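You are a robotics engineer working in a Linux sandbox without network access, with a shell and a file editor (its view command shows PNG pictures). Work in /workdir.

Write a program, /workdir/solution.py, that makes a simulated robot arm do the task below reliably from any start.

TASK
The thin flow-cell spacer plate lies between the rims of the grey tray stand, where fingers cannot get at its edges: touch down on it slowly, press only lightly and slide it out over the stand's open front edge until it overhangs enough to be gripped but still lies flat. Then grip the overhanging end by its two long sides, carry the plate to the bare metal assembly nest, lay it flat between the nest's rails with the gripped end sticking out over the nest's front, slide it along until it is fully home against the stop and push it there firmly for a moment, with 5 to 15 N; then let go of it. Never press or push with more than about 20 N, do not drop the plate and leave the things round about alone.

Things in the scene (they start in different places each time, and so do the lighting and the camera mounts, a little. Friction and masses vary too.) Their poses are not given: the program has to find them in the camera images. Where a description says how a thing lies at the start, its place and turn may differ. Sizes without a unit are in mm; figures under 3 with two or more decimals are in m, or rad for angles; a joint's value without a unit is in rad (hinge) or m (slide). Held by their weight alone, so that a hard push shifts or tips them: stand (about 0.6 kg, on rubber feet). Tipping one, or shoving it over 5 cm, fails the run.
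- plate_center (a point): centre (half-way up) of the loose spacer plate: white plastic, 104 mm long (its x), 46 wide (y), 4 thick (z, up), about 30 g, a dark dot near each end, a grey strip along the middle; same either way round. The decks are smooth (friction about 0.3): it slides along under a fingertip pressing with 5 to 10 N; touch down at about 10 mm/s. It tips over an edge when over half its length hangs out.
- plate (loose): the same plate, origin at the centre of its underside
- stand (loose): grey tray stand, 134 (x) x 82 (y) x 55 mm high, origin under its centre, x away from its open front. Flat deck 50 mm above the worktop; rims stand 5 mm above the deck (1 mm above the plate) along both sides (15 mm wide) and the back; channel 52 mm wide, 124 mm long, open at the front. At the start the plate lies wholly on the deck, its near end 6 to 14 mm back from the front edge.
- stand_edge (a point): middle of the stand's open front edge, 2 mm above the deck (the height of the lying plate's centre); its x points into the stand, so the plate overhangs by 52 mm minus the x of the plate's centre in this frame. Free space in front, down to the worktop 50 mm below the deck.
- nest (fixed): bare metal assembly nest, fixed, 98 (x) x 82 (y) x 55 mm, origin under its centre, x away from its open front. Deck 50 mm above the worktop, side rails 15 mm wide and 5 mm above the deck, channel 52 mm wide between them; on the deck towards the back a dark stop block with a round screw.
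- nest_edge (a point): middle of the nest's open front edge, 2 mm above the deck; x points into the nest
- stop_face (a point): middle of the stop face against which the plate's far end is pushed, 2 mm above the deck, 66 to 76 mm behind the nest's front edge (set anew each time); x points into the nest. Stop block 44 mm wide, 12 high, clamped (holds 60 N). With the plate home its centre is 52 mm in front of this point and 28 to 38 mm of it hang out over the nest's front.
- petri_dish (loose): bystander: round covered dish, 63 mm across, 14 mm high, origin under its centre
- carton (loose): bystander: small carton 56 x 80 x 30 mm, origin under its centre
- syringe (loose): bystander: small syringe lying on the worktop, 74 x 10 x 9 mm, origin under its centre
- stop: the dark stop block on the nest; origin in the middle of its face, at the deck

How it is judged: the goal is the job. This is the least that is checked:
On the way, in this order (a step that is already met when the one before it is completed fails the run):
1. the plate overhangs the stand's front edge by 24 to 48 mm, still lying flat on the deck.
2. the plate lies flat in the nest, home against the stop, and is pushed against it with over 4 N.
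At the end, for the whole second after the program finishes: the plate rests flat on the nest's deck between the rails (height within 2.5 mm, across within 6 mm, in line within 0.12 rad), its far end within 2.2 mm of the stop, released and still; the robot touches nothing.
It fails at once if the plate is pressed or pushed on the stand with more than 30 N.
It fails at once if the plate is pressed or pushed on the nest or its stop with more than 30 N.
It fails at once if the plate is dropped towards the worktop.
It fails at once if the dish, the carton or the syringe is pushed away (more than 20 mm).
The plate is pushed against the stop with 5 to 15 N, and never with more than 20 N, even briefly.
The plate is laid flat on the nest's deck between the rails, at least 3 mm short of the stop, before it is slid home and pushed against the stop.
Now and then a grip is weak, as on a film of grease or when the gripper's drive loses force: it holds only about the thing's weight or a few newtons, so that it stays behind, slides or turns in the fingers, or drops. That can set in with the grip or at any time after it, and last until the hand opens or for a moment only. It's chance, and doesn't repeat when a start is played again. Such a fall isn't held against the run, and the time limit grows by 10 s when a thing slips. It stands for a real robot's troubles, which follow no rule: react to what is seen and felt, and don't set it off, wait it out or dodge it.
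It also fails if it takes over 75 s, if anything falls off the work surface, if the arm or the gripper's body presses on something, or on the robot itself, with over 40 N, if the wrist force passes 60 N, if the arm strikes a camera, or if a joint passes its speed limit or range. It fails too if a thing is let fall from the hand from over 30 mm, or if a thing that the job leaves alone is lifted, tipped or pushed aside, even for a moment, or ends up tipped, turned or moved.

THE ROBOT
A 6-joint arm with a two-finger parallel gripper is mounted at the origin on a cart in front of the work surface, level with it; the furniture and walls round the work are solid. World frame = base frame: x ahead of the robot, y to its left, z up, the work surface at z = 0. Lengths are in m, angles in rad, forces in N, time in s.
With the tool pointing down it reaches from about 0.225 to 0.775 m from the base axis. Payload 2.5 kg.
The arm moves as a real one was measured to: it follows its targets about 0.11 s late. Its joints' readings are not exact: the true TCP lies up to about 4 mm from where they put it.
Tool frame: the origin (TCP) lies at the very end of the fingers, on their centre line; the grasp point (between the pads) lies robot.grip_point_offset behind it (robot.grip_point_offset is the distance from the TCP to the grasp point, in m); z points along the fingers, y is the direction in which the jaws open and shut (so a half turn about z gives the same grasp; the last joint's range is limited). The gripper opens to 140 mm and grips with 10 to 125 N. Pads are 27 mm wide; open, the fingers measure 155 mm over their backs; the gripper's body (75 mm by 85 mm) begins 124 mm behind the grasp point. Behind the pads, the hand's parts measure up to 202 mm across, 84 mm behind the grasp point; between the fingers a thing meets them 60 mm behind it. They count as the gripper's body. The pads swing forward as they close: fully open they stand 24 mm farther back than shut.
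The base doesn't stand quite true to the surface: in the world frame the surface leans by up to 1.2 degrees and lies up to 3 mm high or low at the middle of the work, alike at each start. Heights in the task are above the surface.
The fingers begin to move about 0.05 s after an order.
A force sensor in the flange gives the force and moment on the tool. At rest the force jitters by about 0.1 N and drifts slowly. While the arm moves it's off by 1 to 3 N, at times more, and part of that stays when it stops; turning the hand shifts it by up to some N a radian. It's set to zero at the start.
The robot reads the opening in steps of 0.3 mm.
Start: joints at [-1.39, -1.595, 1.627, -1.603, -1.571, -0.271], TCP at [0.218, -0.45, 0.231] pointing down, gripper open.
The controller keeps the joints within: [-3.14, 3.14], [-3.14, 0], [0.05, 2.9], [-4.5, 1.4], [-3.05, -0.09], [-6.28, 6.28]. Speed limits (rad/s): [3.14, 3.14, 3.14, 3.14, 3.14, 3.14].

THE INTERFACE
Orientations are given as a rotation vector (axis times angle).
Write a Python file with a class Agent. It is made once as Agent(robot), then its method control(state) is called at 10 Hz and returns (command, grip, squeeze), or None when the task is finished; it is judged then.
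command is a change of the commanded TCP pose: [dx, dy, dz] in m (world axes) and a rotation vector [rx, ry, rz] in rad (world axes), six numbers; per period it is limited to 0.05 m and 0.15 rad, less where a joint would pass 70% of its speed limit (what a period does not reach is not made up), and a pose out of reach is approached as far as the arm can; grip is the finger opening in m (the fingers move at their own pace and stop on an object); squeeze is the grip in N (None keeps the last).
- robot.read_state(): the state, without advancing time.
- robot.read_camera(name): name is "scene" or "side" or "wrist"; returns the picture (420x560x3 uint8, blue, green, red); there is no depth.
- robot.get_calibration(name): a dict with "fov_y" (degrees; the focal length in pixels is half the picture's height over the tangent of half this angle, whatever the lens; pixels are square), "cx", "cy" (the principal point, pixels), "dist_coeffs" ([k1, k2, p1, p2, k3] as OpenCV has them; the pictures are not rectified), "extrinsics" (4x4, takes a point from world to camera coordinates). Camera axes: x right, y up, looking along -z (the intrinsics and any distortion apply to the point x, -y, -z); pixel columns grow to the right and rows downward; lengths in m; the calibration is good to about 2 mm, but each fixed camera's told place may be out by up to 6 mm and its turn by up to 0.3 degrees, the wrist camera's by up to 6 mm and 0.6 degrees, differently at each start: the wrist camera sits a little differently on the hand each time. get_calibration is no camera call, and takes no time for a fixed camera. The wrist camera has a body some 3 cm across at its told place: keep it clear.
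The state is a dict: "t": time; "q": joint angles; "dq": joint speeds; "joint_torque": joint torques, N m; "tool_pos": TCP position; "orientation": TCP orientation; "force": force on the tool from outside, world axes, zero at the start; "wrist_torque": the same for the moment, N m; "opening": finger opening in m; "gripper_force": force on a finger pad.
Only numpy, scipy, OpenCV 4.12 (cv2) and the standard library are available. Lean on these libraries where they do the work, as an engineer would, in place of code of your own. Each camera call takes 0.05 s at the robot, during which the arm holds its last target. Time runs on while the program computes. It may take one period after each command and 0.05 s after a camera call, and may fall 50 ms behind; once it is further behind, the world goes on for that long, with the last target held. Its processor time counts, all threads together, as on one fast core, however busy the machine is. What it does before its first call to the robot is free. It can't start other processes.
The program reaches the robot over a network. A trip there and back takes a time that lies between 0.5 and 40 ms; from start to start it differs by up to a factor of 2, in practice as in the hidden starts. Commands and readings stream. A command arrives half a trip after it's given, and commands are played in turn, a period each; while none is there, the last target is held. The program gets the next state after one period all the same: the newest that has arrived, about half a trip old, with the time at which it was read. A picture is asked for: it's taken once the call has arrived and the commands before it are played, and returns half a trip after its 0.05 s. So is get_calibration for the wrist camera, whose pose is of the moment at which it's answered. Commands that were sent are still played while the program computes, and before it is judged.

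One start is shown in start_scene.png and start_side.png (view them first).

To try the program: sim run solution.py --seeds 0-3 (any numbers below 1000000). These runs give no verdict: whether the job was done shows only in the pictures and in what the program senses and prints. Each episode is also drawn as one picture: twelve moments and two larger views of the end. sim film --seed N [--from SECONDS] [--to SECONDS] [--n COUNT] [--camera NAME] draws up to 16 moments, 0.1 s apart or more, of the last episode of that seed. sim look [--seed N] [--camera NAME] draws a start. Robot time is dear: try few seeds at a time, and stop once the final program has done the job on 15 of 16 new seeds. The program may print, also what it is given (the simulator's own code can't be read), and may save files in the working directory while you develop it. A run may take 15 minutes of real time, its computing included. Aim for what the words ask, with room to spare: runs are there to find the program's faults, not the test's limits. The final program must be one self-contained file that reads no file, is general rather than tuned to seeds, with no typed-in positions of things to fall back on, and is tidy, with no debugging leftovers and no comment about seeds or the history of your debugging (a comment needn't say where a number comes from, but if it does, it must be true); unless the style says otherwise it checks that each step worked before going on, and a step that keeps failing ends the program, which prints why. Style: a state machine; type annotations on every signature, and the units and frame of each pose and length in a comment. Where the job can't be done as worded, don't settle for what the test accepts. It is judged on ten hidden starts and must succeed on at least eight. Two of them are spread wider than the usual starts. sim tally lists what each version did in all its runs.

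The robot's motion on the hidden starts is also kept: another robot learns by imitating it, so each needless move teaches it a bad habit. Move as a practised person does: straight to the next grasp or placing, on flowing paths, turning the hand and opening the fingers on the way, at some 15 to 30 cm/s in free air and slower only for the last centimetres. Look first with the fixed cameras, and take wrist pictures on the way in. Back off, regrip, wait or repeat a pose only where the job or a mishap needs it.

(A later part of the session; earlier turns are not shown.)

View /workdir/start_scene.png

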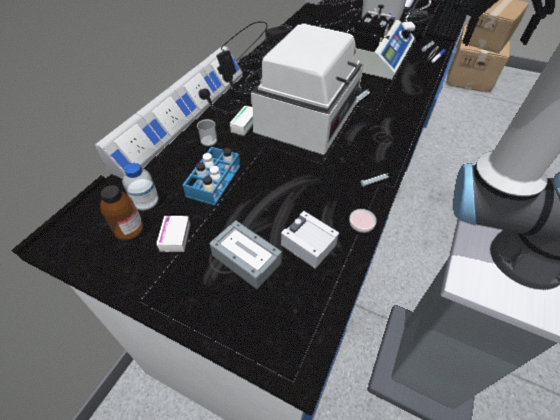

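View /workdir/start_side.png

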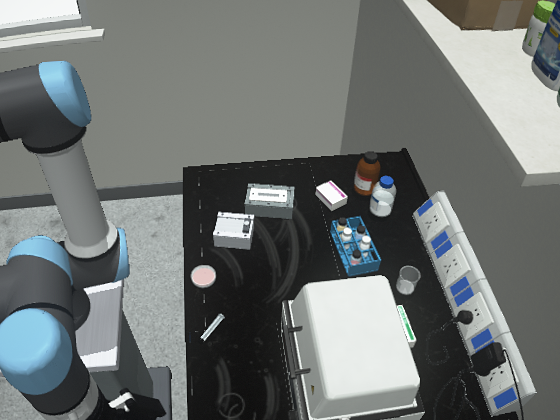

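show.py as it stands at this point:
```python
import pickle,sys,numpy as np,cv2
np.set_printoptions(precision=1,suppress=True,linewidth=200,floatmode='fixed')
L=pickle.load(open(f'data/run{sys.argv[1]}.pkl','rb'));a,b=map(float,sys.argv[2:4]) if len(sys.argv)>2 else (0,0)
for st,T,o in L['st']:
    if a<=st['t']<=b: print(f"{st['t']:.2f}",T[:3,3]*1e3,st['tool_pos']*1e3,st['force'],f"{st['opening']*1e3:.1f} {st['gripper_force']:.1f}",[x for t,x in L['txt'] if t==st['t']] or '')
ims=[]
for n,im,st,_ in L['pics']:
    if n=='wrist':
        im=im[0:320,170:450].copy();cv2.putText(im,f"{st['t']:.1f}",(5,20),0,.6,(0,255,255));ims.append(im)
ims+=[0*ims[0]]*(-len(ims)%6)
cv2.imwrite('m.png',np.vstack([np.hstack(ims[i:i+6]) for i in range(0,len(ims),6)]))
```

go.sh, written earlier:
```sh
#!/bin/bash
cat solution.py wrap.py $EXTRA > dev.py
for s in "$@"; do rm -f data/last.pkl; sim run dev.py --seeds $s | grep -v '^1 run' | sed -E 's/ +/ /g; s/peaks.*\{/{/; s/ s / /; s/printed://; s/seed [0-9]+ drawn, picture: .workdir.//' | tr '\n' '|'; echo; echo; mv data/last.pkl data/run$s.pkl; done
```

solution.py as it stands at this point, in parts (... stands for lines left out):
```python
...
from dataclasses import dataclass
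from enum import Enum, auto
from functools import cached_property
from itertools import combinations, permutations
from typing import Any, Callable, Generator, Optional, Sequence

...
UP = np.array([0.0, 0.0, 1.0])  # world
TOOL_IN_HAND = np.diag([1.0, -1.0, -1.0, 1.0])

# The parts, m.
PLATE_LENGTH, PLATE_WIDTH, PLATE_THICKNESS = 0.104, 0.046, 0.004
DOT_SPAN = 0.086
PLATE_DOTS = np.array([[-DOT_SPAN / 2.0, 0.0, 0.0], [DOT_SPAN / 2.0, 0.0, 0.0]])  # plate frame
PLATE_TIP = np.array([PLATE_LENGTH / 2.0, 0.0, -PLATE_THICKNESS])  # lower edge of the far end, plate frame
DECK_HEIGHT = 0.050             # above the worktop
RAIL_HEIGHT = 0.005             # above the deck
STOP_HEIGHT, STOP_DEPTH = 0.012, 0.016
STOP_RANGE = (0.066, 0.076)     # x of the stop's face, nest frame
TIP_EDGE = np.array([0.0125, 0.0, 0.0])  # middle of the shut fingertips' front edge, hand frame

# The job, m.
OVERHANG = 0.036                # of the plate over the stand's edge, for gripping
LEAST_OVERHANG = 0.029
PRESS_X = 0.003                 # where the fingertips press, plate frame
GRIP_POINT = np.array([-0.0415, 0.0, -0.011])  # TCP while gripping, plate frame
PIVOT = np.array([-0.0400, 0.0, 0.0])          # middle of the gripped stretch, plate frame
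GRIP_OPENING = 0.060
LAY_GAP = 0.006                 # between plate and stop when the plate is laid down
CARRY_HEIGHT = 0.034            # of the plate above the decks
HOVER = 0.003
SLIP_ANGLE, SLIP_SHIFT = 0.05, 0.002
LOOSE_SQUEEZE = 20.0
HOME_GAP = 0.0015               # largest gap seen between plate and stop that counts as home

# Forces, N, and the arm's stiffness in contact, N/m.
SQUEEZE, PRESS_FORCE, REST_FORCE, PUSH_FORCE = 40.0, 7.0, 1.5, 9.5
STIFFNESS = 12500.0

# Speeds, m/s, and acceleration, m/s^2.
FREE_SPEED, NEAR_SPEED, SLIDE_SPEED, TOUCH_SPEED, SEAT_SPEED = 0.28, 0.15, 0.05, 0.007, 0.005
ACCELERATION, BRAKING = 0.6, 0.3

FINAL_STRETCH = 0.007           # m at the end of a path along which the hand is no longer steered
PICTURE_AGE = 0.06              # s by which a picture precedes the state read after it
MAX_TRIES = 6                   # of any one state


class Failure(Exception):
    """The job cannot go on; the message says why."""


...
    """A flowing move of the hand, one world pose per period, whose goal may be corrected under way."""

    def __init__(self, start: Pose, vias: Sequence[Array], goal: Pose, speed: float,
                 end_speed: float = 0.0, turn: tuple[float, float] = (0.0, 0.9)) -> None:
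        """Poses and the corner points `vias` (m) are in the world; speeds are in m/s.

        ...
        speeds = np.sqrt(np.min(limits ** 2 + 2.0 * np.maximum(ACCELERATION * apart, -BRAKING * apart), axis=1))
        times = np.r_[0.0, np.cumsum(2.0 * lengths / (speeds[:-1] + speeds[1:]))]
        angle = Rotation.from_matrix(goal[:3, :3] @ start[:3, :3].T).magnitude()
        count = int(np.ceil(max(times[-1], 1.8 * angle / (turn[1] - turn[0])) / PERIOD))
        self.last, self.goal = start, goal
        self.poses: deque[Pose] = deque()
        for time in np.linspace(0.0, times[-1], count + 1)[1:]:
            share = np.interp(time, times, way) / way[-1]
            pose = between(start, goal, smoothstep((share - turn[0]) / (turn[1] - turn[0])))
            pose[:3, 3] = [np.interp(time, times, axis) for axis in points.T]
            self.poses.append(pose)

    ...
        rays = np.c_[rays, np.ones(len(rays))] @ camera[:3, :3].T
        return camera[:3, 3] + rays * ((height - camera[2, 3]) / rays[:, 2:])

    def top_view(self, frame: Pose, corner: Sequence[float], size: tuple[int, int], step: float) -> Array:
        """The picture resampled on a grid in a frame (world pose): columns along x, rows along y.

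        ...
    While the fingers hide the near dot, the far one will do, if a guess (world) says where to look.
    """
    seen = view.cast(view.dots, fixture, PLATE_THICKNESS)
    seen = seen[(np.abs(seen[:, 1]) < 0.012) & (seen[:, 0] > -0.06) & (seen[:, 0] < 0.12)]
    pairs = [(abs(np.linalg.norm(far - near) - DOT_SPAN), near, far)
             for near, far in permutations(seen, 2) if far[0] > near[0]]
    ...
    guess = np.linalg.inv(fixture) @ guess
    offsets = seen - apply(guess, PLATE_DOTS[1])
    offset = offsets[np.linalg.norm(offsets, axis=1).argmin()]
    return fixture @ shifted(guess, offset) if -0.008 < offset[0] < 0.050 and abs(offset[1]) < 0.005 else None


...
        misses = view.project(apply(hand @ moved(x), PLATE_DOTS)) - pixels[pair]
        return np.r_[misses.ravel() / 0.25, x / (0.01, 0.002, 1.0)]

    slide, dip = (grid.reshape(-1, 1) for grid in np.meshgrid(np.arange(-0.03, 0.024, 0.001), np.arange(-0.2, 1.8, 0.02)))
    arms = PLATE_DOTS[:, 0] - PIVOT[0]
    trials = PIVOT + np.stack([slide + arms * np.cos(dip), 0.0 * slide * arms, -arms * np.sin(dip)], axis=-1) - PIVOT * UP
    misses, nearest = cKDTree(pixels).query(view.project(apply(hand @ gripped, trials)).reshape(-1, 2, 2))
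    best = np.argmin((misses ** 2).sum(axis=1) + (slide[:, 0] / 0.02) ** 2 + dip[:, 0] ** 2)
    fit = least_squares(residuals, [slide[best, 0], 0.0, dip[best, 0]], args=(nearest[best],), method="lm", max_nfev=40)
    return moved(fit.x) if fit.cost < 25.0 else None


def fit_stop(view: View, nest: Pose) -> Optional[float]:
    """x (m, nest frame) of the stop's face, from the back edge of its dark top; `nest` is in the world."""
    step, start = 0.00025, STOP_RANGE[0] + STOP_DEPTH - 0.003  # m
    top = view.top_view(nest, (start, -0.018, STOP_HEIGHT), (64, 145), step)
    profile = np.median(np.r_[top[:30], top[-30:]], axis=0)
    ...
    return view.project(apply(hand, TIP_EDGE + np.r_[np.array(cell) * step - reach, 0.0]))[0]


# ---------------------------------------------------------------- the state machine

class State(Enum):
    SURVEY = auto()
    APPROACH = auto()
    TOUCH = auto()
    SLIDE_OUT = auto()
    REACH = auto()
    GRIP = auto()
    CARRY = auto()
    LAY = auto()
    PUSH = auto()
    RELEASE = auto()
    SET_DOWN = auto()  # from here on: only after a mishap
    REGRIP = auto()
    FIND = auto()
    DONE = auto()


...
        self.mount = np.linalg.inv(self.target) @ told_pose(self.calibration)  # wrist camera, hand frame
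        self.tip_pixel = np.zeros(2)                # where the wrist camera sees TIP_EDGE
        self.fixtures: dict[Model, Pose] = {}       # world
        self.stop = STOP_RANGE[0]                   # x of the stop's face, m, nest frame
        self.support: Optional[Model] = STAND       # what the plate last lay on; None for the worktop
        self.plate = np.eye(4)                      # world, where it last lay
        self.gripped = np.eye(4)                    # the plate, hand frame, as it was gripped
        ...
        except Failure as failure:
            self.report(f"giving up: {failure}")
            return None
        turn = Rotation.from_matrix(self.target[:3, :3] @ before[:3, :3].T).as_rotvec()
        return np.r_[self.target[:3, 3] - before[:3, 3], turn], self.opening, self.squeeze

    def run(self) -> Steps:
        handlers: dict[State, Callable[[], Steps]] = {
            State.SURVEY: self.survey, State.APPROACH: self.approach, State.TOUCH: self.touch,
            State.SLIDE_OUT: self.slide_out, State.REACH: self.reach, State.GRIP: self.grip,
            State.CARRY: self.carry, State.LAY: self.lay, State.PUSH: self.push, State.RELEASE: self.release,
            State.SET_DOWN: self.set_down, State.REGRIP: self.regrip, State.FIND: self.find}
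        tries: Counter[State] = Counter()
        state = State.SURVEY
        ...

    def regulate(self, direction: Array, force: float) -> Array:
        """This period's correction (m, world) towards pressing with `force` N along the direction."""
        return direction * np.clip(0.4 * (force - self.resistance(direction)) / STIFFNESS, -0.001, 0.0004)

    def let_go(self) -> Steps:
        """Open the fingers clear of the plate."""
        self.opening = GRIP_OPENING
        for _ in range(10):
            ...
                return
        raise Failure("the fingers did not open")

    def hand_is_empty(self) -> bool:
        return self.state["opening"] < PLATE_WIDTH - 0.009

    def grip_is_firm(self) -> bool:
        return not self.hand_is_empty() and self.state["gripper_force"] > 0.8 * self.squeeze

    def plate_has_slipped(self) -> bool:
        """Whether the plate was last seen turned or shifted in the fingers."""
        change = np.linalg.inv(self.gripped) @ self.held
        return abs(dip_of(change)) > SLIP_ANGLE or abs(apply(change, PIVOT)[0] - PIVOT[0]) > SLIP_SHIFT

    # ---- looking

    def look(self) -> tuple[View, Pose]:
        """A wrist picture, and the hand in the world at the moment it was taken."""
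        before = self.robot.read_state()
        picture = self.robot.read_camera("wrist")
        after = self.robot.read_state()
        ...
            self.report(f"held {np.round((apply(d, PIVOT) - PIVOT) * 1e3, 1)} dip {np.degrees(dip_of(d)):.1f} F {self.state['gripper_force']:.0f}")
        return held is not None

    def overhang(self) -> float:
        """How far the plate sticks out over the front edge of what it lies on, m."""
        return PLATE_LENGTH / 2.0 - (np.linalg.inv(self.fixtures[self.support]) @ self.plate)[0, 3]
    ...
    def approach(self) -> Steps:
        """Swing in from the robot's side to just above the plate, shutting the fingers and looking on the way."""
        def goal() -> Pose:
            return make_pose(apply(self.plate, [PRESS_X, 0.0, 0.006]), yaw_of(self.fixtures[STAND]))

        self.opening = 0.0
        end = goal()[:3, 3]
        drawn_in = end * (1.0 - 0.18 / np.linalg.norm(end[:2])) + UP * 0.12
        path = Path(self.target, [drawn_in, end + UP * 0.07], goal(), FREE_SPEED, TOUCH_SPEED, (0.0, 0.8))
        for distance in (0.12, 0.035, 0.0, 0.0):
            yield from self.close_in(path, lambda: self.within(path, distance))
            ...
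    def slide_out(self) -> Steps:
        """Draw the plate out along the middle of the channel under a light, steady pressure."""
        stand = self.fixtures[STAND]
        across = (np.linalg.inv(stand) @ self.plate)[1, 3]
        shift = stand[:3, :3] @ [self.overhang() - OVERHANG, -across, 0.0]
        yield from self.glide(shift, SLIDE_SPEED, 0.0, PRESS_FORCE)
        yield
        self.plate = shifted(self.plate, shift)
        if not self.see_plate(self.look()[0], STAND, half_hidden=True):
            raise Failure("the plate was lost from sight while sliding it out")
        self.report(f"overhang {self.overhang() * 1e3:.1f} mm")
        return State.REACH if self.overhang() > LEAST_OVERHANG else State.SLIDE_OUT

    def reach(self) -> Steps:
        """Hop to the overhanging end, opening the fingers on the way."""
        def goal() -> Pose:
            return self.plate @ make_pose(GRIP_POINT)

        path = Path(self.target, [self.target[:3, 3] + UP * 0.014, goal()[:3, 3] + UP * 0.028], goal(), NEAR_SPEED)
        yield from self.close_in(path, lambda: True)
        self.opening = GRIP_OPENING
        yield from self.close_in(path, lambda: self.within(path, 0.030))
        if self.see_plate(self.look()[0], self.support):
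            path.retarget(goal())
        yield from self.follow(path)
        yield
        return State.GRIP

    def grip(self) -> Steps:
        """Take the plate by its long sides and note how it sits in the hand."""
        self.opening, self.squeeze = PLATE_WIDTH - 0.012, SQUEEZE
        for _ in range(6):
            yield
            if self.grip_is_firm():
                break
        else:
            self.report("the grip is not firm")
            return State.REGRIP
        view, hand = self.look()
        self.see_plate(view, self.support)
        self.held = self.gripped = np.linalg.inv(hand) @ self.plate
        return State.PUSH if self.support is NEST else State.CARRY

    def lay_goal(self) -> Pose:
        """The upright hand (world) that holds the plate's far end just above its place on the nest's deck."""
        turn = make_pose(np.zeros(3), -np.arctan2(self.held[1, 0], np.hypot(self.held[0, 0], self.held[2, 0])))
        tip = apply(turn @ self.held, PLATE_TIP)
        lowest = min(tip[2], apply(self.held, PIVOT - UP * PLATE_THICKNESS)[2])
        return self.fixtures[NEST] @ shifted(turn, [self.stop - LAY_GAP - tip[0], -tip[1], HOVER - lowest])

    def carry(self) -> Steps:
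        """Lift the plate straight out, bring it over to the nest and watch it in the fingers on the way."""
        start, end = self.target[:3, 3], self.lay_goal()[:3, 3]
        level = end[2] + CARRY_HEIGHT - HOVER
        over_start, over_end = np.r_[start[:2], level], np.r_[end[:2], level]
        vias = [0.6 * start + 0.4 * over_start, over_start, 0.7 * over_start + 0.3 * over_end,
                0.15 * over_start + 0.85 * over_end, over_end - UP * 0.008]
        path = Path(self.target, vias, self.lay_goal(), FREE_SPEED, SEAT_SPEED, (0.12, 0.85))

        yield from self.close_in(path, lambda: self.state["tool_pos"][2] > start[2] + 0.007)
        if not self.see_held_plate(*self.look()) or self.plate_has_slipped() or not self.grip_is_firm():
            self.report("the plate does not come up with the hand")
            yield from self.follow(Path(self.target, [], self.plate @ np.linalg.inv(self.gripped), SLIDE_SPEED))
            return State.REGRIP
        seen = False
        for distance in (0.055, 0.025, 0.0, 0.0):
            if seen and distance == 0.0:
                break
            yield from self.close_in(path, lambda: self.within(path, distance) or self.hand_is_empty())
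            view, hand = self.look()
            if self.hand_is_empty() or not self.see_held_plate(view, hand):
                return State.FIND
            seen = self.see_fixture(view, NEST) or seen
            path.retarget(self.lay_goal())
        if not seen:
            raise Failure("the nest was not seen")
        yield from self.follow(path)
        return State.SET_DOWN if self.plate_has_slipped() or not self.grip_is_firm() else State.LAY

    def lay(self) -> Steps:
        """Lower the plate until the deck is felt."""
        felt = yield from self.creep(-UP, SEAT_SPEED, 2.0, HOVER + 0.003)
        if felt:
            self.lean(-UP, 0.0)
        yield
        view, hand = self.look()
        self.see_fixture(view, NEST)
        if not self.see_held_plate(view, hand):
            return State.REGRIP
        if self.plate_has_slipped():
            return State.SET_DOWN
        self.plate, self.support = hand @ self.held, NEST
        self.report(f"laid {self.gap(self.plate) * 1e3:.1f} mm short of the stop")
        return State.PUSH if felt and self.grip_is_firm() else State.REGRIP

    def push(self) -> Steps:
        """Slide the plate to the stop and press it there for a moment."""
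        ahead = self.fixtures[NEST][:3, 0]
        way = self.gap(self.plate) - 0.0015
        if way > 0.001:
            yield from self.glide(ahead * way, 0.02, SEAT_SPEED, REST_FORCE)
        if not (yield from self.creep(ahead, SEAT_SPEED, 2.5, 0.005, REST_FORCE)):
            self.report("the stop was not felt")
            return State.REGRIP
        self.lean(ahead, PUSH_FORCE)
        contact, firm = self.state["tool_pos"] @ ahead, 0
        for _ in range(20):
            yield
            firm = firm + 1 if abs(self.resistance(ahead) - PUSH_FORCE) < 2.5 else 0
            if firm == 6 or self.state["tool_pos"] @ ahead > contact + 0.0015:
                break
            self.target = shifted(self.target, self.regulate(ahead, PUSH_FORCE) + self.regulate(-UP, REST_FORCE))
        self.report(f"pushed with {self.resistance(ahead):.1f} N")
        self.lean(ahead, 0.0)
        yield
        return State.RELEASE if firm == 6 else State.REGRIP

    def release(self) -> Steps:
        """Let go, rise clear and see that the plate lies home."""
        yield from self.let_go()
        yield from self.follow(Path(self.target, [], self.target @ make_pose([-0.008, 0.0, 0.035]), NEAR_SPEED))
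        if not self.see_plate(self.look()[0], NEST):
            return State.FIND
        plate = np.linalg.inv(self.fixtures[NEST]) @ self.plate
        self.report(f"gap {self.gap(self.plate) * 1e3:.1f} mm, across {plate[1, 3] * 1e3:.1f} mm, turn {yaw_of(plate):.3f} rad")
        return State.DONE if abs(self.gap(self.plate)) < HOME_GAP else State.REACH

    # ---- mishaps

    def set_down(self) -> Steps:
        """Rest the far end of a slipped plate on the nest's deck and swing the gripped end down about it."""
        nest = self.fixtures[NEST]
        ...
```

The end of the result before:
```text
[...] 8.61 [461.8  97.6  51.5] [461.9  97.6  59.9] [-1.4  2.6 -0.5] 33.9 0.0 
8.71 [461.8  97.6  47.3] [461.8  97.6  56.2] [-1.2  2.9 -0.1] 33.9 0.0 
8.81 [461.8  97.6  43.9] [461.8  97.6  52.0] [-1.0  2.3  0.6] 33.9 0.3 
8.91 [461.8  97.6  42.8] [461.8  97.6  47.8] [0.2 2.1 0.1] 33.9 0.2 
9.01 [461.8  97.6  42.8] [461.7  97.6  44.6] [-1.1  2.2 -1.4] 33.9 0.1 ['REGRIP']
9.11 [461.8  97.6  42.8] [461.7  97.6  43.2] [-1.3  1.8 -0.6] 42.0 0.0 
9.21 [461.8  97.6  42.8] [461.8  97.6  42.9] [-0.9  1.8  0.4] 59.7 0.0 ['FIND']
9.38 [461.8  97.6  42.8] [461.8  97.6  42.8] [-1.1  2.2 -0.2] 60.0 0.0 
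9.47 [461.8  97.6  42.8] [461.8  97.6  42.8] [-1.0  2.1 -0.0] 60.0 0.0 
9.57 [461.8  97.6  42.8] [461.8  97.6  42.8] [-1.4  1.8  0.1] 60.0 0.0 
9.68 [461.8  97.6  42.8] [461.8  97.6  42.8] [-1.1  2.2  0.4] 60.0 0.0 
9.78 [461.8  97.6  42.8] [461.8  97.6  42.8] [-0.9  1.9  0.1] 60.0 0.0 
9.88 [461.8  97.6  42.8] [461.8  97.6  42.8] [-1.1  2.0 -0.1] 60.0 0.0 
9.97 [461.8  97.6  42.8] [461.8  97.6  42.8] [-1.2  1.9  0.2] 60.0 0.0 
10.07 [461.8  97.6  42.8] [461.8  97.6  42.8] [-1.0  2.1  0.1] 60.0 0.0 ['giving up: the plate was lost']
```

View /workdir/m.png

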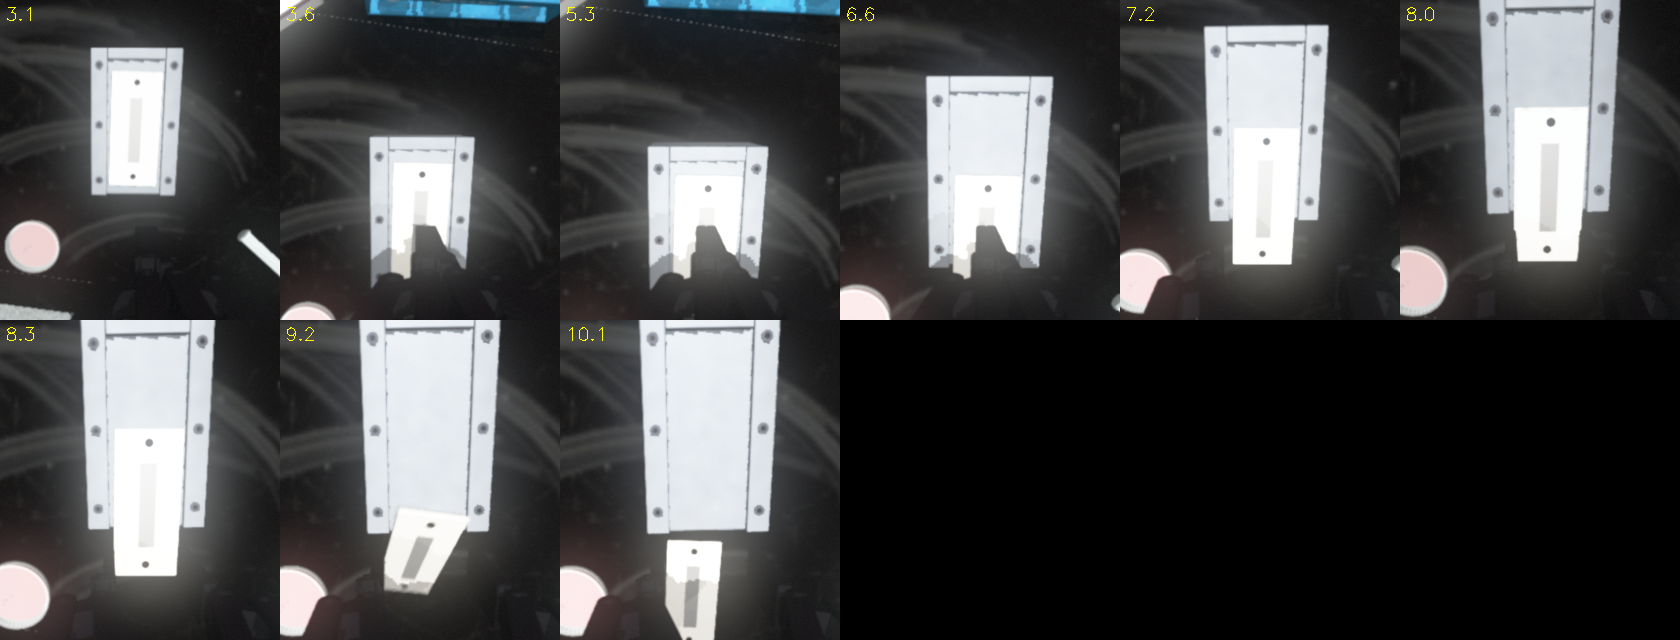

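```bash
cd /workdir; cp solution.py v2.py; python3 - <<'E'
s=open('solution.py').read()
def rep(a,b,new):
    global s
    i=s.index(a);j=s.index(b,i) if b else len(s);s=s[:i]+new+s[j:]
def sub(a,b):
    global s
    assert a in s,a
    s=s.replace(a,b)
rep('# The parts, m.','class Failure','''# The parts, m.
PLATE_LENGTH, PLATE_WIDTH, PLATE_THICKNESS = 0.104, 0.046, 0.004
DOT_SPAN = 0.086                # between the plate's two dots
PLATE_DOTS = np.array([[-DOT_SPAN / 2.0, 0.0, 0.0], [DOT_SPAN / 2.0, 0.0, 0.0]])  # plate frame
PLATE_TIP = np.array([PLATE_LENGTH / 2.0, 0.0, -PLATE_THICKNESS])  # lower edge of the far end, plate frame
FIXTURE_WIDTH = 0.082
DECK_HEIGHT = 0.050             # above the worktop
RAIL_HEIGHT = 0.005             # above the deck
STOP_HEIGHT, STOP_DEPTH = 0.012, 0.016
NEAREST_STOP = 0.066            # least x of the stop's face, nest frame
PAD_WIDTH, FINGER_THICKNESS = 0.027, 0.0075
TIP_EDGE = np.array([0.0125, 0.0, 0.0])  # middle of the shut fingertips' front edge, hand frame

# The job, m.
PRESS_POINT = np.array([0.003, 0.0, 0.0])      # TCP while sliding the plate out, plate frame
GRIP_POINT = np.array([-0.0415, 0.0, -0.015])  # TCP while gripping, plate frame
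PIVOT = np.array([-0.040, 0.0, -PLATE_THICKNESS])  # under the middle of the gripped stretch, plate frame
OVERHANG, LEAST_OVERHANG = 0.036, 0.029        # of the plate over the stand's edge
OPEN, SHUT_ON_PLATE = 0.060, 0.039             # finger openings
CARRY_HEIGHT = 0.036            # of the plate above the decks
HOVER = 0.003                   # of the plate above the nest's deck, from where it is lowered by feel
LAY_GAP = 0.006                 # between plate and stop when the plate is laid down
HOME_GAP = 0.0015               # largest gap seen between plate and stop that counts as home
FINAL_STRETCH = 0.007           # at the end of a path, along which the hand is no longer steered
SLIP_SHIFT, SLIP_ANGLE = 0.002, 0.05  # m, rad of the plate in the fingers that count as a slip

# Forces, N, and the arm's stiffness in contact, N/m.
SQUEEZE, LOOSE_SQUEEZE = 40.0, 20.0
PRESS_FORCE, REST_FORCE, PUSH_FORCE = 7.5, 1.5, 10.0
STIFFNESS = 10000.0

# Speeds, m/s, and their rates of change, m/s^2.
FREE_SPEED, NEAR_SPEED, SLIDE_SPEED, TOUCH_SPEED, SEAT_SPEED = 0.28, 0.15, 0.05, 0.007, 0.005
ACCELERATION, BRAKING = 0.6, 0.3

PICTURE_AGE = 0.06              # s by which a picture precedes the state read after it
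MAX_TRIES = 8                   # of any one state


''')
# ---- path
rep('                 end_speed: float = 0.0, turn','        degree =','''                 end_speed: float = 0.0, no_turn: tuple[float, float] = (0.0, 0.0)) -> None:
        """Poses and the corner points `vias` (m) are in the world; speeds are in m/s.

        `no_turn` gives the stretches (m) at the start and at the end along which the hand does not turn.
        """
        corners = np.array([start[:3, 3], *vias, goal[:3, 3]])
        corners = corners[np.r_[True, np.linalg.norm(np.diff(corners, axis=0), axis=1) > 1e-6]]
        self.last, self.goal = start, goal
        self.poses: deque[Pose] = deque()
        if len(corners) == 1:
            self.poses.append(goal.copy())
            return
''')
rep('        count = int(np.ceil','            pose[:3, 3] = [np.interp','''        first, last = min(no_turn[0] / way[-1], 0.5), 1.0 - min(no_turn[1] / way[-1], 0.25)
        count = int(np.ceil(max(times[-1], 1.5 * angle / (last - first)) / PERIOD))
        for time in np.linspace(0.0, times[-1], count + 1)[1:]:
            share = np.interp(time, times, way) / way[-1]
            pose = between(start, goal, smoothstep((share - first) / (last - first)))
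''')
sub("FREE_SPEED, TOUCH_SPEED, (0.0, 0.8))","FREE_SPEED, TOUCH_SPEED, (0.0, 0.12))")
# ---- vision
rep('    def cast(','    def top_view','''    def rays(self, pixels: Array) -> Array:
        """Unit vectors (world) from the camera through the pixels."""
        if len(pixels) == 0:
            return np.empty((0, 3))
        rays = cv2.undistortPoints(np.reshape(pixels, (-1, 1, 2)), self.lens, self.distortion)[:, 0]
        rays = np.c_[rays, np.ones(len(rays))] @ self.pose[:3, :3].T
        return rays / np.linalg.norm(rays, axis=1, keepdims=True)

    def cast(self, pixels: Array, frame: Pose, height: float) -> Array:
        """Where the pixels' rays meet the plane z = height (m) of a frame (world pose), in that frame."""
        origin = apply(np.linalg.inv(frame), self.pose[:3, 3])
        rays = self.rays(pixels) @ frame[:3, :3]
        return origin + rays * ((height - origin[2]) / rays[:, 2:])

''')
sub("(np.abs(seen[:, 1]) < 0.012)","(np.abs(seen[:, 1]) < 0.0045)")
sub(" and abs(offset[1]) < 0.005 else"," else")
rep('    slide, dip = (grid','    best = np.argmin((misses','''    slide, dip = (grid.reshape(-1, 1) for grid in np.mgrid[-0.03:0.024:0.001, -0.2:1.8:0.02])
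    along, up = PLATE_DOTS[:, 0] - PIVOT[0], PLATE_THICKNESS
    x, z = slide + along * np.cos(dip) + up * np.sin(dip), up * np.cos(dip) - along * np.sin(dip)
    trials = apply(hand @ gripped, PIVOT + np.stack([x, np.zeros_like(x), z], axis=-1))
    misses, nearest = cKDTree(pixels).query(view.project(trials).reshape(-1, 2, 2))
''')
sub('def fit_stop(','''def find_fallen_plate(views: Sequence[View], worktop: float) -> Optional[Pose]:
    """The plate in the world wherever it lies, from its dots in two views; `worktop` is that surface's z (m).

    Its x points away from the robot. Its roll is not seen and is taken to be nil.
    """
    points = []
    origins = [view.pose[:3, 3] for view in views]
    for first, second in product(*(view.rays(view.dots) for view in views)):
        ranges = np.linalg.lstsq(np.c_[first, -second], origins[1] - origins[0], rcond=None)[0]
        ends = np.array([origins[0] + ranges[0] * first, origins[1] + ranges[1] * second])
        if np.linalg.norm(ends[0] - ends[1]) < 0.0015 and -0.005 < ends[0, 2] - worktop < 0.1:
            points.append(ends.mean(axis=0))
    best: tuple[float, Optional[Pose]] = (100.0, None)
    for near, far in permutations(points, 2):
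        along = far - near
        if abs(np.linalg.norm(along) - DOT_SPAN) > 0.003 or along[:2] @ near[:2] < 0.0:
            continue
        if max(near[2], far[2]) < worktop + PLATE_THICKNESS + 0.004:
            level = worktop + PLATE_THICKNESS
            near, far = views[1].cast(views[1].project(np.array([near, far])), np.eye(4), level)
            along = far - near
        plate = make_pose((near + far) / 2.0, np.arctan2(along[1], along[0]), -np.arcsin(along[2] / DOT_SPAN))
        face = views[1].top_view(plate, (-0.048, -0.018, 0.0), (49, 19), 0.002)
        whiteness = float(np.percentile(np.r_[face[:5], face[-5:]], 5))
        best = max(best, (whiteness, plate), key=lambda entry: entry[0])
    return best[1]


def fit_stop(''')
sub("combinations, permutations","combinations, permutations, product")
s=s.replace("STOP_RANGE[0]","NEAREST_STOP").replace("GRIP_OPENING","OPEN")
# ---- states
sub('''    SET_DOWN = auto()  # from here on: only after a mishap
    REGRIP = auto()
    FIND = auto()
''','''    PUT_BACK = auto()  # from here on: only after a mishap
    CARRY_ON = auto()
    SET_DOWN = auto()
    REGRIP = auto()
    FIND = auto()
    PICK_UP = auto()
    TOUCH_AGAIN = auto()
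''')
sub("            State.SET_DOWN: self.set_down, State.REGRIP: self.regrip, State.FIND: self.find}","""            State.PUT_BACK: self.put_back, State.CARRY_ON: self.carry_on, State.SET_DOWN: self.set_down,
            State.REGRIP: self.regrip, State.FIND: self.find, State.PICK_UP: self.pick_up,
            State.TOUCH_AGAIN: self.touch_again}""")
sub("what the plate last lay on; None for the worktop","in whose channel the plate last lay, if in any")
sub('''        turn = Rotation.from_matrix(self.target[:3, :3] @ before[:3, :3].T).as_rotvec()
''','''        turn = Rotation.from_matrix(self.target[:3, :3] @ before[:3, :3].T).as_rotvec()
        share = min(1.0, 0.14 / max(np.linalg.norm(turn), 1e-9))  # the controller's limit is 0.15 rad a period
        self.target, turn = between(before, self.target, share), share * turn
''')
sub("0.4 * (force","0.35 * (force")
rep('    def hand_is_empty','    # ---- looking','''    def hand_is_empty(self) -> bool:
        return self.state["opening"] < SHUT_ON_PLATE + 0.002 and self.state["gripper_force"] < 3.0

    def grip_is_firm(self) -> bool:
        return self.state["gripper_force"] > 0.8 * self.squeeze

    def plate_has_slipped(self) -> bool:
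        """Whether the plate was last seen turned or shifted in the fingers."""
        change = np.linalg.inv(self.gripped) @ self.held
        return abs(dip_of(change)) > SLIP_ANGLE or abs(apply(change, PIVOT)[0] - PIVOT[0]) > SLIP_SHIFT

    def grip_is_sound(self) -> bool:
        """Whether the plate sits in the hand as it lay in a channel, so that this grip will do to push it home."""
        return self.support is not None and self.grip_is_firm() and not self.plate_has_slipped()

''')
sub("apply(self.plate, [PRESS_X, 0.0, 0.006])","apply(self.plate, PRESS_POINT) + UP * 0.006")
sub('''        if not self.see_plate(self.look()[0], STAND, half_hidden=True):
            raise Failure("the plate was lost from sight while sliding it out")
''','''        if not self.see_plate(self.look()[0], STAND, half_hidden=True):
            return State.FIND
''')
sub("[self.overhang() - OVERHANG, -across, 0.0]","[PLATE_LENGTH / 2.0 - OVERHANG - along, -across, 0.0]")
sub("across = (np.linalg.inv(stand) @ self.plate)[1, 3]","along, across, _ = apply(np.linalg.inv(stand), self.plate[:3, 3])")
rep('    def overhang(','    def gap(','''    def overhang(self, model: Model) -> float:
        """How far the plate sticks out over a fixture's front edge, m."""
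        return PLATE_LENGTH / 2.0 - apply(np.linalg.inv(self.fixtures[model]), self.plate[:3, 3])[0]

    def worktop(self) -> float:
        """World z of the worktop, m."""
        return self.fixtures[STAND][2, 3] - DECK_HEIGHT

''')
s=s.replace("self.overhang()","self.overhang(STAND)")
rep('    def reach(','    def push(','''    def reach(self) -> Steps:
        """Hop to the overhanging end, opening the fingers on the way."""
        def goal() -> Pose:
            return self.plate @ make_pose(GRIP_POINT)

        path = Path(self.target, [self.target[:3, 3] + UP * 0.014, goal()[:3, 3] + UP * 0.032], goal(), NEAR_SPEED)
        yield from self.close_in(path, lambda: True)
        self.opening = OPEN
        yield from self.close_in(path, lambda: self.within(path, 0.034))
        if not self.see_plate(self.look()[0], STAND) or self.overhang(STAND) < LEAST_OVERHANG:
            return State.FIND
        path.retarget(goal())
        yield from self.follow(path)
        yield
        return State.GRIP

    def grip(self) -> Steps:
        """Take the plate by its long sides and note how it sits in the hand."""
        self.opening, self.squeeze = SHUT_ON_PLATE, SQUEEZE
        for _ in range(6):
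            yield
            if self.grip_is_firm():
                break
        else:
            self.report("the grip is not firm")
            return State.REGRIP
        view, hand = self.look()
        if self.support is None:
            self.see_fallen_plate(view)
        else:
            self.see_plate(view, self.support)
        self.held = self.gripped = np.linalg.inv(hand) @ self.plate
        return State.PUSH if self.support is NEST else State.CARRY

    def lay_goal(self) -> Pose:
        """The hand (world) that holds the plate's far end just above its place on the nest's deck.

        The hand is turned so that the plate would be level had it not slipped.
        """
        turn = np.linalg.inv(self.gripped)
        turn[:3, 3] = 0.0
        tip, pivot = apply(turn @ self.held, [PLATE_TIP, PIVOT])
        gap = LAY_GAP + clearance_to_stop(dip_of(turn @ self.held))
        hover = HOVER if self.grip_is_sound() else 2.0 * HOVER
        return self.fixtures[NEST] @ shifted(turn, [self.stop - gap - tip[0], -tip[1], hover - min(tip[2], pivot[2])])

    def carry_path(self) -> Path:
        """Straight up, over at a height that clears stand and nest, and straight down."""
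        goal = self.lay_goal()
        start, end = self.target[:3, 3], goal[:3, 3]
        level = max(end[2] + CARRY_HEIGHT - HOVER, start[2] + 0.025)
        over_start, over_end = np.r_[start[:2], level], np.r_[end[:2], level]
        vias = [over_start - UP * 0.02, over_start, 0.7 * over_start + 0.3 * over_end,
                0.15 * over_start + 0.85 * over_end, over_end - UP * 0.008]
        return Path(self.target, vias, goal, FREE_SPEED, SEAT_SPEED, (level - start[2], 0.04))

    def carry(self) -> Steps:
        """Lift the plate, see that it comes up with the hand, and bring it to the nest."""
        path, lifted = self.carry_path(), self.target[2, 3] + 0.007
        yield from self.close_in(path, lambda: self.state["tool_pos"][2] > lifted or not self.grip_is_firm())
        if not self.grip_is_firm() or not self.see_held_plate(*self.look()) or self.plate_has_slipped():
            self.report("the plate does not come up properly")
            return State.PUT_BACK
        return (yield from self.bring(path))

    def bring(self, path: Path) -> Steps:
        """Follow the path to the nest, watching the plate in the fingers and lining up with the rails."""
        distances = [distance for distance in (0.15, 0.055) if not self.within(path, distance + 0.04)] + [0.025]
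        planned_dip, wary, nest_seen, blind_looks = dip_of(self.held), not self.grip_is_sound(), False, 0
        while distances or not nest_seen:
            due = self.state["t"] + 0.3
            distance = distances[0] if distances else 0.0
            yield from self.close_in(path, lambda: self.within(path, distance) or self.hand_is_empty()
                                     or (self.state["t"] > due if wary else not self.grip_is_firm()))
            wary = wary or not self.grip_is_firm()
            view, hand = self.look()
            in_sight = self.see_held_plate(view, hand)
            self.state = self.robot.read_state()
            if self.hand_is_empty():
                self.report("the plate has fallen from the fingers")
                return State.FIND
            if not in_sight:  # felt but not seen: it hangs down, edge-on to the camera
                self.held = self.gripped @ make_pose(PIVOT, 0.0, np.pi / 2.0) @ make_pose(-PIVOT)
            if dip_of(self.held) > planned_dip + 0.2:
                self.report("the plate has swung down in the fingers")
                return State.CARRY_ON
            nest_seen = self.see_fixture(view, NEST) and self.within(path, 0.08) or nest_seen
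            distances = [distance for distance in distances if not self.within(path, distance)]
            if not path.free_steps():
                distances, blind_looks = [], blind_looks + 1
                if blind_looks > MAX_TRIES:
                    raise Failure("the nest was not seen")
            path.retarget(self.lay_goal())
        yield from self.follow(path)
        return State.LAY if self.grip_is_sound() else State.SET_DOWN

    def lay(self) -> Steps:
        """Lower the plate until the deck is felt."""
        felt = yield from self.creep(-UP, SEAT_SPEED, 2.0, HOVER + 0.004)
        if felt:
            self.lean(-UP, 0.0)
        yield
        view, hand = self.look()
        self.see_fixture(view, NEST)
        if not felt or not self.see_held_plate(view, hand):
            return State.REGRIP
        if not self.grip_is_sound():
            return State.SET_DOWN
        self.plate, self.support = hand @ self.held, NEST
        self.report(f"laid {self.gap(self.plate) * 1e3:.1f} mm short of the stop")
        return State.PUSH

''')
sub("self.lean(ahead, PUSH_FORCE)","self.lean(ahead, 0.8 * PUSH_FORCE)")
sub("< HOME_GAP else State.REACH","< HOME_GAP else State.REGRIP")
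sub("make_pose([-0.008, 0.0, 0.035])","make_pose([-0.008, 0.0, 0.040])")
sub("    def overhang(",'''    def see_fallen_plate(self, view: View) -> bool:
        """Update the plate within the plane in which it is known to lie; False if it is not seen."""
        plate = fit_plate(view, self.plate @ make_pose([0.0, 0.0, -PLATE_THICKNESS]))
        if plate is not None:
            self.plate = plate
        return plate is not None

    def overhang(''')
sub("\n\n# ---------------------------------------------------------------- the state machine\n",'''

# ---------------------------------------------------------------- the state machine

def clearance_to_stop(dip: float) -> float:
    """Extra distance (m) from the stop for the far end of a plate that dips by this angle (rad)."""
    return 0.015 * smoothstep(dip / 1.0)

''')
rep('    def set_down(',None,'''    def put_back(self) -> Steps:
        """Lower a badly held plate to where it lay; empty fingers must open before they come down on it."""
        path = Path(self.target, [], self.plate @ np.linalg.inv(self.gripped), SLIDE_SPEED)
        self.see_held_plate(*self.look())
        sunk = apply(self.gripped, PIVOT)[2] - apply(self.held, PIVOT)[2]  # in the fingers, m
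        while path.poses and self.state["gripper_force"] > 4.0 and path.last[2, 3] > path.goal[2, 3] + sunk + 0.001:
            self.target = path.advance()
            yield
        return State.REGRIP

    def carry_on(self) -> Steps:
        """Rise until the dangling plate is clear of everything, and go on to the nest."""
        return (yield from self.bring(self.carry_path()))

    def set_down(self) -> Steps:
        """Rest the plate's far end on the nest's deck and swing the gripped end down about it."""
        nest = self.fixtures[NEST]
        length = PLATE_TIP[0] - PIVOT[0]
        plate = np.linalg.inv(nest) @ self.target @ self.held
        pivot, first_dip = apply(plate, PIVOT), max(dip_of(plate), 0.0)  # m, nest frame; rad
        start, height, dip = self.target, pivot[2], first_dip
        yield
        self.idle_force = np.mean(self.forces, axis=0)
        while height > 0.0 and self.resistance(-UP) < 7.0 and not self.hand_is_empty():
            step = np.clip(0.2 * height, SEAT_SPEED * PERIOD, 0.004)
            spare = height - length * np.sin(dip)  # under the far end, m
            if spare < step or dip > 1.0:
                dip = max(dip - step / length, 0.0)
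            height = length * np.sin(dip) + max(spare - (step if dip == first_dip or dip == 0.0 else 0.0015), -0.0005)
            if spare < 0.0 and self.grip_is_firm():
                self.squeeze = LOOSE_SQUEEZE
            along = self.stop - LAY_GAP - clearance_to_stop(dip) - length * np.cos(dip)
            self.target = shifted(start, nest[:3, :3] @ [along - pivot[0], 0.0, height - pivot[2]])
            yield
        if self.resistance(-UP) > 7.0:
            self.lean(-UP, 0.0)
        yield
        return State.REGRIP

    def regrip(self) -> Steps:
        """Open the fingers where they are and, if the plate lies in a channel, set them to it afresh."""
        yield from self.let_go()
        yield
        view, _ = self.look()
        if not any(self.see_plate(view, model) for model in (NEST, STAND)):
            return State.FIND
        if self.support is STAND and self.overhang(STAND) < LEAST_OVERHANG:
            return State.TOUCH_AGAIN
        goal = self.plate @ make_pose(GRIP_POINT)
        aside = np.r_[goal[:2, 3], self.target[2, 3]]
        yield from self.follow(Path(self.target, [aside], goal, NEAR_SPEED, no_turn=(0.0, 0.02)))
        yield
        self.idle_force = np.mean(self.forces, axis=0)
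        return State.GRIP

    def find(self) -> Steps:
        """Back off and look for the plate from two sides, and from farther off if it is not seen."""
        lost = self.state["tool_pos"]
        facing = make_pose(np.r_[lost[:2], self.worktop()], np.arctan2(lost[1], lost[0]))
        for back, height in ((0.05, 0.12), (0.11, 0.15)):
            views = []
            for side in (0.0, 0.06):
                goal = facing @ make_pose([-back, side, height])
                above = np.r_[self.target[:2, 3], goal[2, 3]]
                path = Path(self.target, [(above + self.target[:3, 3]) / 2.0, above], goal, NEAR_SPEED, no_turn=(0.04, 0.0))
                yield from self.close_in(path, lambda: True)
                self.opening = OPEN
                yield from self.follow(path)
                yield from (None for _ in range(2))
                views.append(self.look()[0])
                for model in (NEST, STAND):
                    if self.see_plate(views[-1], model):
                        return State.PICK_UP
            plate = find_fallen_plate(views, self.worktop())
            if plate is not None:
                self.plate, self.support = plate, None
                return State.PICK_UP
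        raise Failure("the plate was not found")

    def fingers_fit(self, hand: Pose) -> bool:
        """Whether the open fingers are clear of stand and nest with the hand at this pose (world)."""
        x, y = PAD_WIDTH / 2.0 + 0.002, OPEN / 2.0 + FINGER_THICKNESS + 0.002
        outline = np.array([*product(np.linspace(-x, x, 5), (-y, -PLATE_WIDTH / 2.0, PLATE_WIDTH / 2.0, y), (0.0, 0.03))])
        for model, fixture in self.fixtures.items():
            along, across, up = apply(np.linalg.inv(fixture) @ hand, outline).T
            if np.any((along > 0.0) & (along < model.length) & (np.abs(across) < FIXTURE_WIDTH / 2.0)
                      & (up < RAIL_HEIGHT + 0.002)):
                return False
        return True

    def choose_grip(self) -> Optional[Array]:
        """Where the TCP can go to grip the plate (m, plate frame); turns that frame about to use the other end."""
        for plate, outward in product((self.plate, self.plate @ make_pose(np.zeros(3), np.pi)), (0.0, 0.005, 0.010)):
            point = GRIP_POINT - [outward, 0.0, 0.0]
            if self.support is not None and outward > 0.0:
                return None
            if plate[:2, 0] @ plate[:2, 3] > -0.5 * np.linalg.norm(plate[:2, 3]) and self.fingers_fit(plate @ make_pose(point)):
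                self.plate = plate
                return point
        return None

    def pick_up(self) -> Steps:
        """Come down over a free end of the plate; near the worktop, feel for it with the fingertips."""
        point = self.choose_grip()
        if point is None:
            along, across, up = apply(np.linalg.inv(self.fixtures[STAND]), self.plate[:3, 3])
            if 0.0 < along < STAND.length and abs(across) < FIXTURE_WIDTH / 2.0 and up > 0.0:
                return State.TOUCH_AGAIN
            raise Failure("the plate lies where the fingers cannot get at it")
        tips = apply(self.plate, point + np.outer((-0.5, 0.5), (PAD_WIDTH, 0.0, 0.0)))
        short = max(self.worktop() + 0.002 - tips[:, 2].min(), 0.0)  # m by which the hand stops above that point

        def goal() -> Pose:
            return self.plate @ make_pose(point + UP * short / self.plate[2, 2])

        end = goal()[:3, 3]
        above = np.r_[end[:2], self.target[2, 3]]
        path = Path(self.target, [above, end + 0.05 * self.plate[:3, 2]], goal(), NEAR_SPEED, TOUCH_SPEED, (0.0, 0.06))
        yield from self.close_in(path, lambda: self.within(path, 0.04))
        view, _ = self.look()
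        if self.see_fallen_plate(view) if self.support is None else self.see_plate(view, self.support):
            path.retarget(goal())
        self.idle_force = np.mean(self.forces, axis=0)
        while path.poses:
            self.target = path.advance()
            yield
            if self.resistance(-UP) > 8.0:
                self.report("something is in the fingers' way")
                return State.FIND
        if short > 0.0 and (yield from self.creep(-UP, SEAT_SPEED, 2.5, min(short, 0.012))):
            self.lean(UP, 0.002 * STIFFNESS)  # the pads swing forward as they close
        yield
        self.idle_force = np.mean(self.forces, axis=0)
        return State.GRIP

    def touch_again(self) -> Steps:
        """Put the shut fingertips back on a plate that lies too far in on the stand."""
        goal = make_pose(apply(self.plate, PRESS_POINT) + UP * 0.006, yaw_of(self.fixtures[STAND]))
        level = max(self.target[2, 3], goal[2, 3] + 0.025)
        vias = [np.r_[self.target[:2, 3], level - 0.01], np.r_[self.target[:2, 3], level], np.r_[goal[:2, 3], level]]
        path = Path(self.target, vias, goal, NEAR_SPEED, TOUCH_SPEED, (0.03, 0.0))
        yield from self.close_in(path, lambda: self.state["tool_pos"][2] > goal[2, 3])
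        self.opening = 0.0
        yield from self.follow(path)
        if not (yield from self.creep(-UP, TOUCH_SPEED, 2.0, 0.016)):
            return State.FIND
        self.lean(-UP, PRESS_FORCE)
        yield
        return State.SLIDE_OUT
''')
open('solution.py','w').write(s)
E
cat > emu.py <<'E'

# test harness only: loosen or open the fingers at a chosen moment, to exercise the recovery code
import json as _js
_B=Agent
class Agent(_B):
    def __init__(s,r):
        super().__init__(r);s.e=_js.load(open('/workdir/emu.json'));s.t0=None;s.over=False
    def report(s,t):
        super().report(t)
        if t==s.e['state'] and s.t0 is None: s.t0=s.state['t']
    def control(s,st):
        r=super().control(st)
        if r is None or s.t0 is None or s.over: return r
        dt=st['t']-s.t0
        if dt>s.e['at']+s.e['for'] or (dt>s.e['at'] and r[1]>0.05): s.over=True
        elif dt>s.e['at']: return r[0],s.e['open'],r[2]
        return r
E
cat > emu.sh <<'E'
#!/bin/bash
echo "{\"state\":\"$2\",\"at\":$3,\"for\":$4,\"open\":$5}" > emu.json; EXTRA=emu.py ./go.sh $1
E
chmod +x emu.sh; ./emu.sh 9 CARRY 1.2 0.15 0.05; python3 show.py 9
```

View /workdir/m.png

```text
seed 9: ran (24.9 s, 0.28 of it while the program computed)| {'wrist_N': 12.68, 'joint_speed': 0.45}| | 0.0 SURVEY| 0.0 APPROACH| 4.0 TOUCH| 5.3 SLIDE_OUT| 6.5 overhang 34.7 mm| 6.5 REACH| 7.8 GRIP| 8.0 CARRY| 8.3 held [-0.1 -0. -0.7] dip -0.1 F 41| 9.3 held [-0.1 -0. -3.6] dip 0.3 F 0| 9.7 the plate has fallen from the fingers| 9.7 FIND| 12.3 PICK_UP| 15.7 GRIP| 15.9 CARRY| 16.3 held [-0.2 0. -1.4] dip -0.9 F 39| 16.7 held [-0.2 0. -1.4] dip -0.9 F 39| 17.1 held [-0.2 -0. -1.4] dip -0.9 F 39| 17.6 held [-0.2 -0. -1.4] dip -1.0 F 40| 17.9 held [-0.2 -0. -1.4] dip -1.0 F 40| 18.3 SET_DOWN| 19.4 REGRIP| 20.3 GRIP| 20.5 PUSH| 22.5 pushed with 9.2 N| 22.6 RELEASE| 23.5 gap -0.2 mm, across -0.4 mm, turn -0.000 rad| 23.5 done|pics/film_42_9.png|
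```

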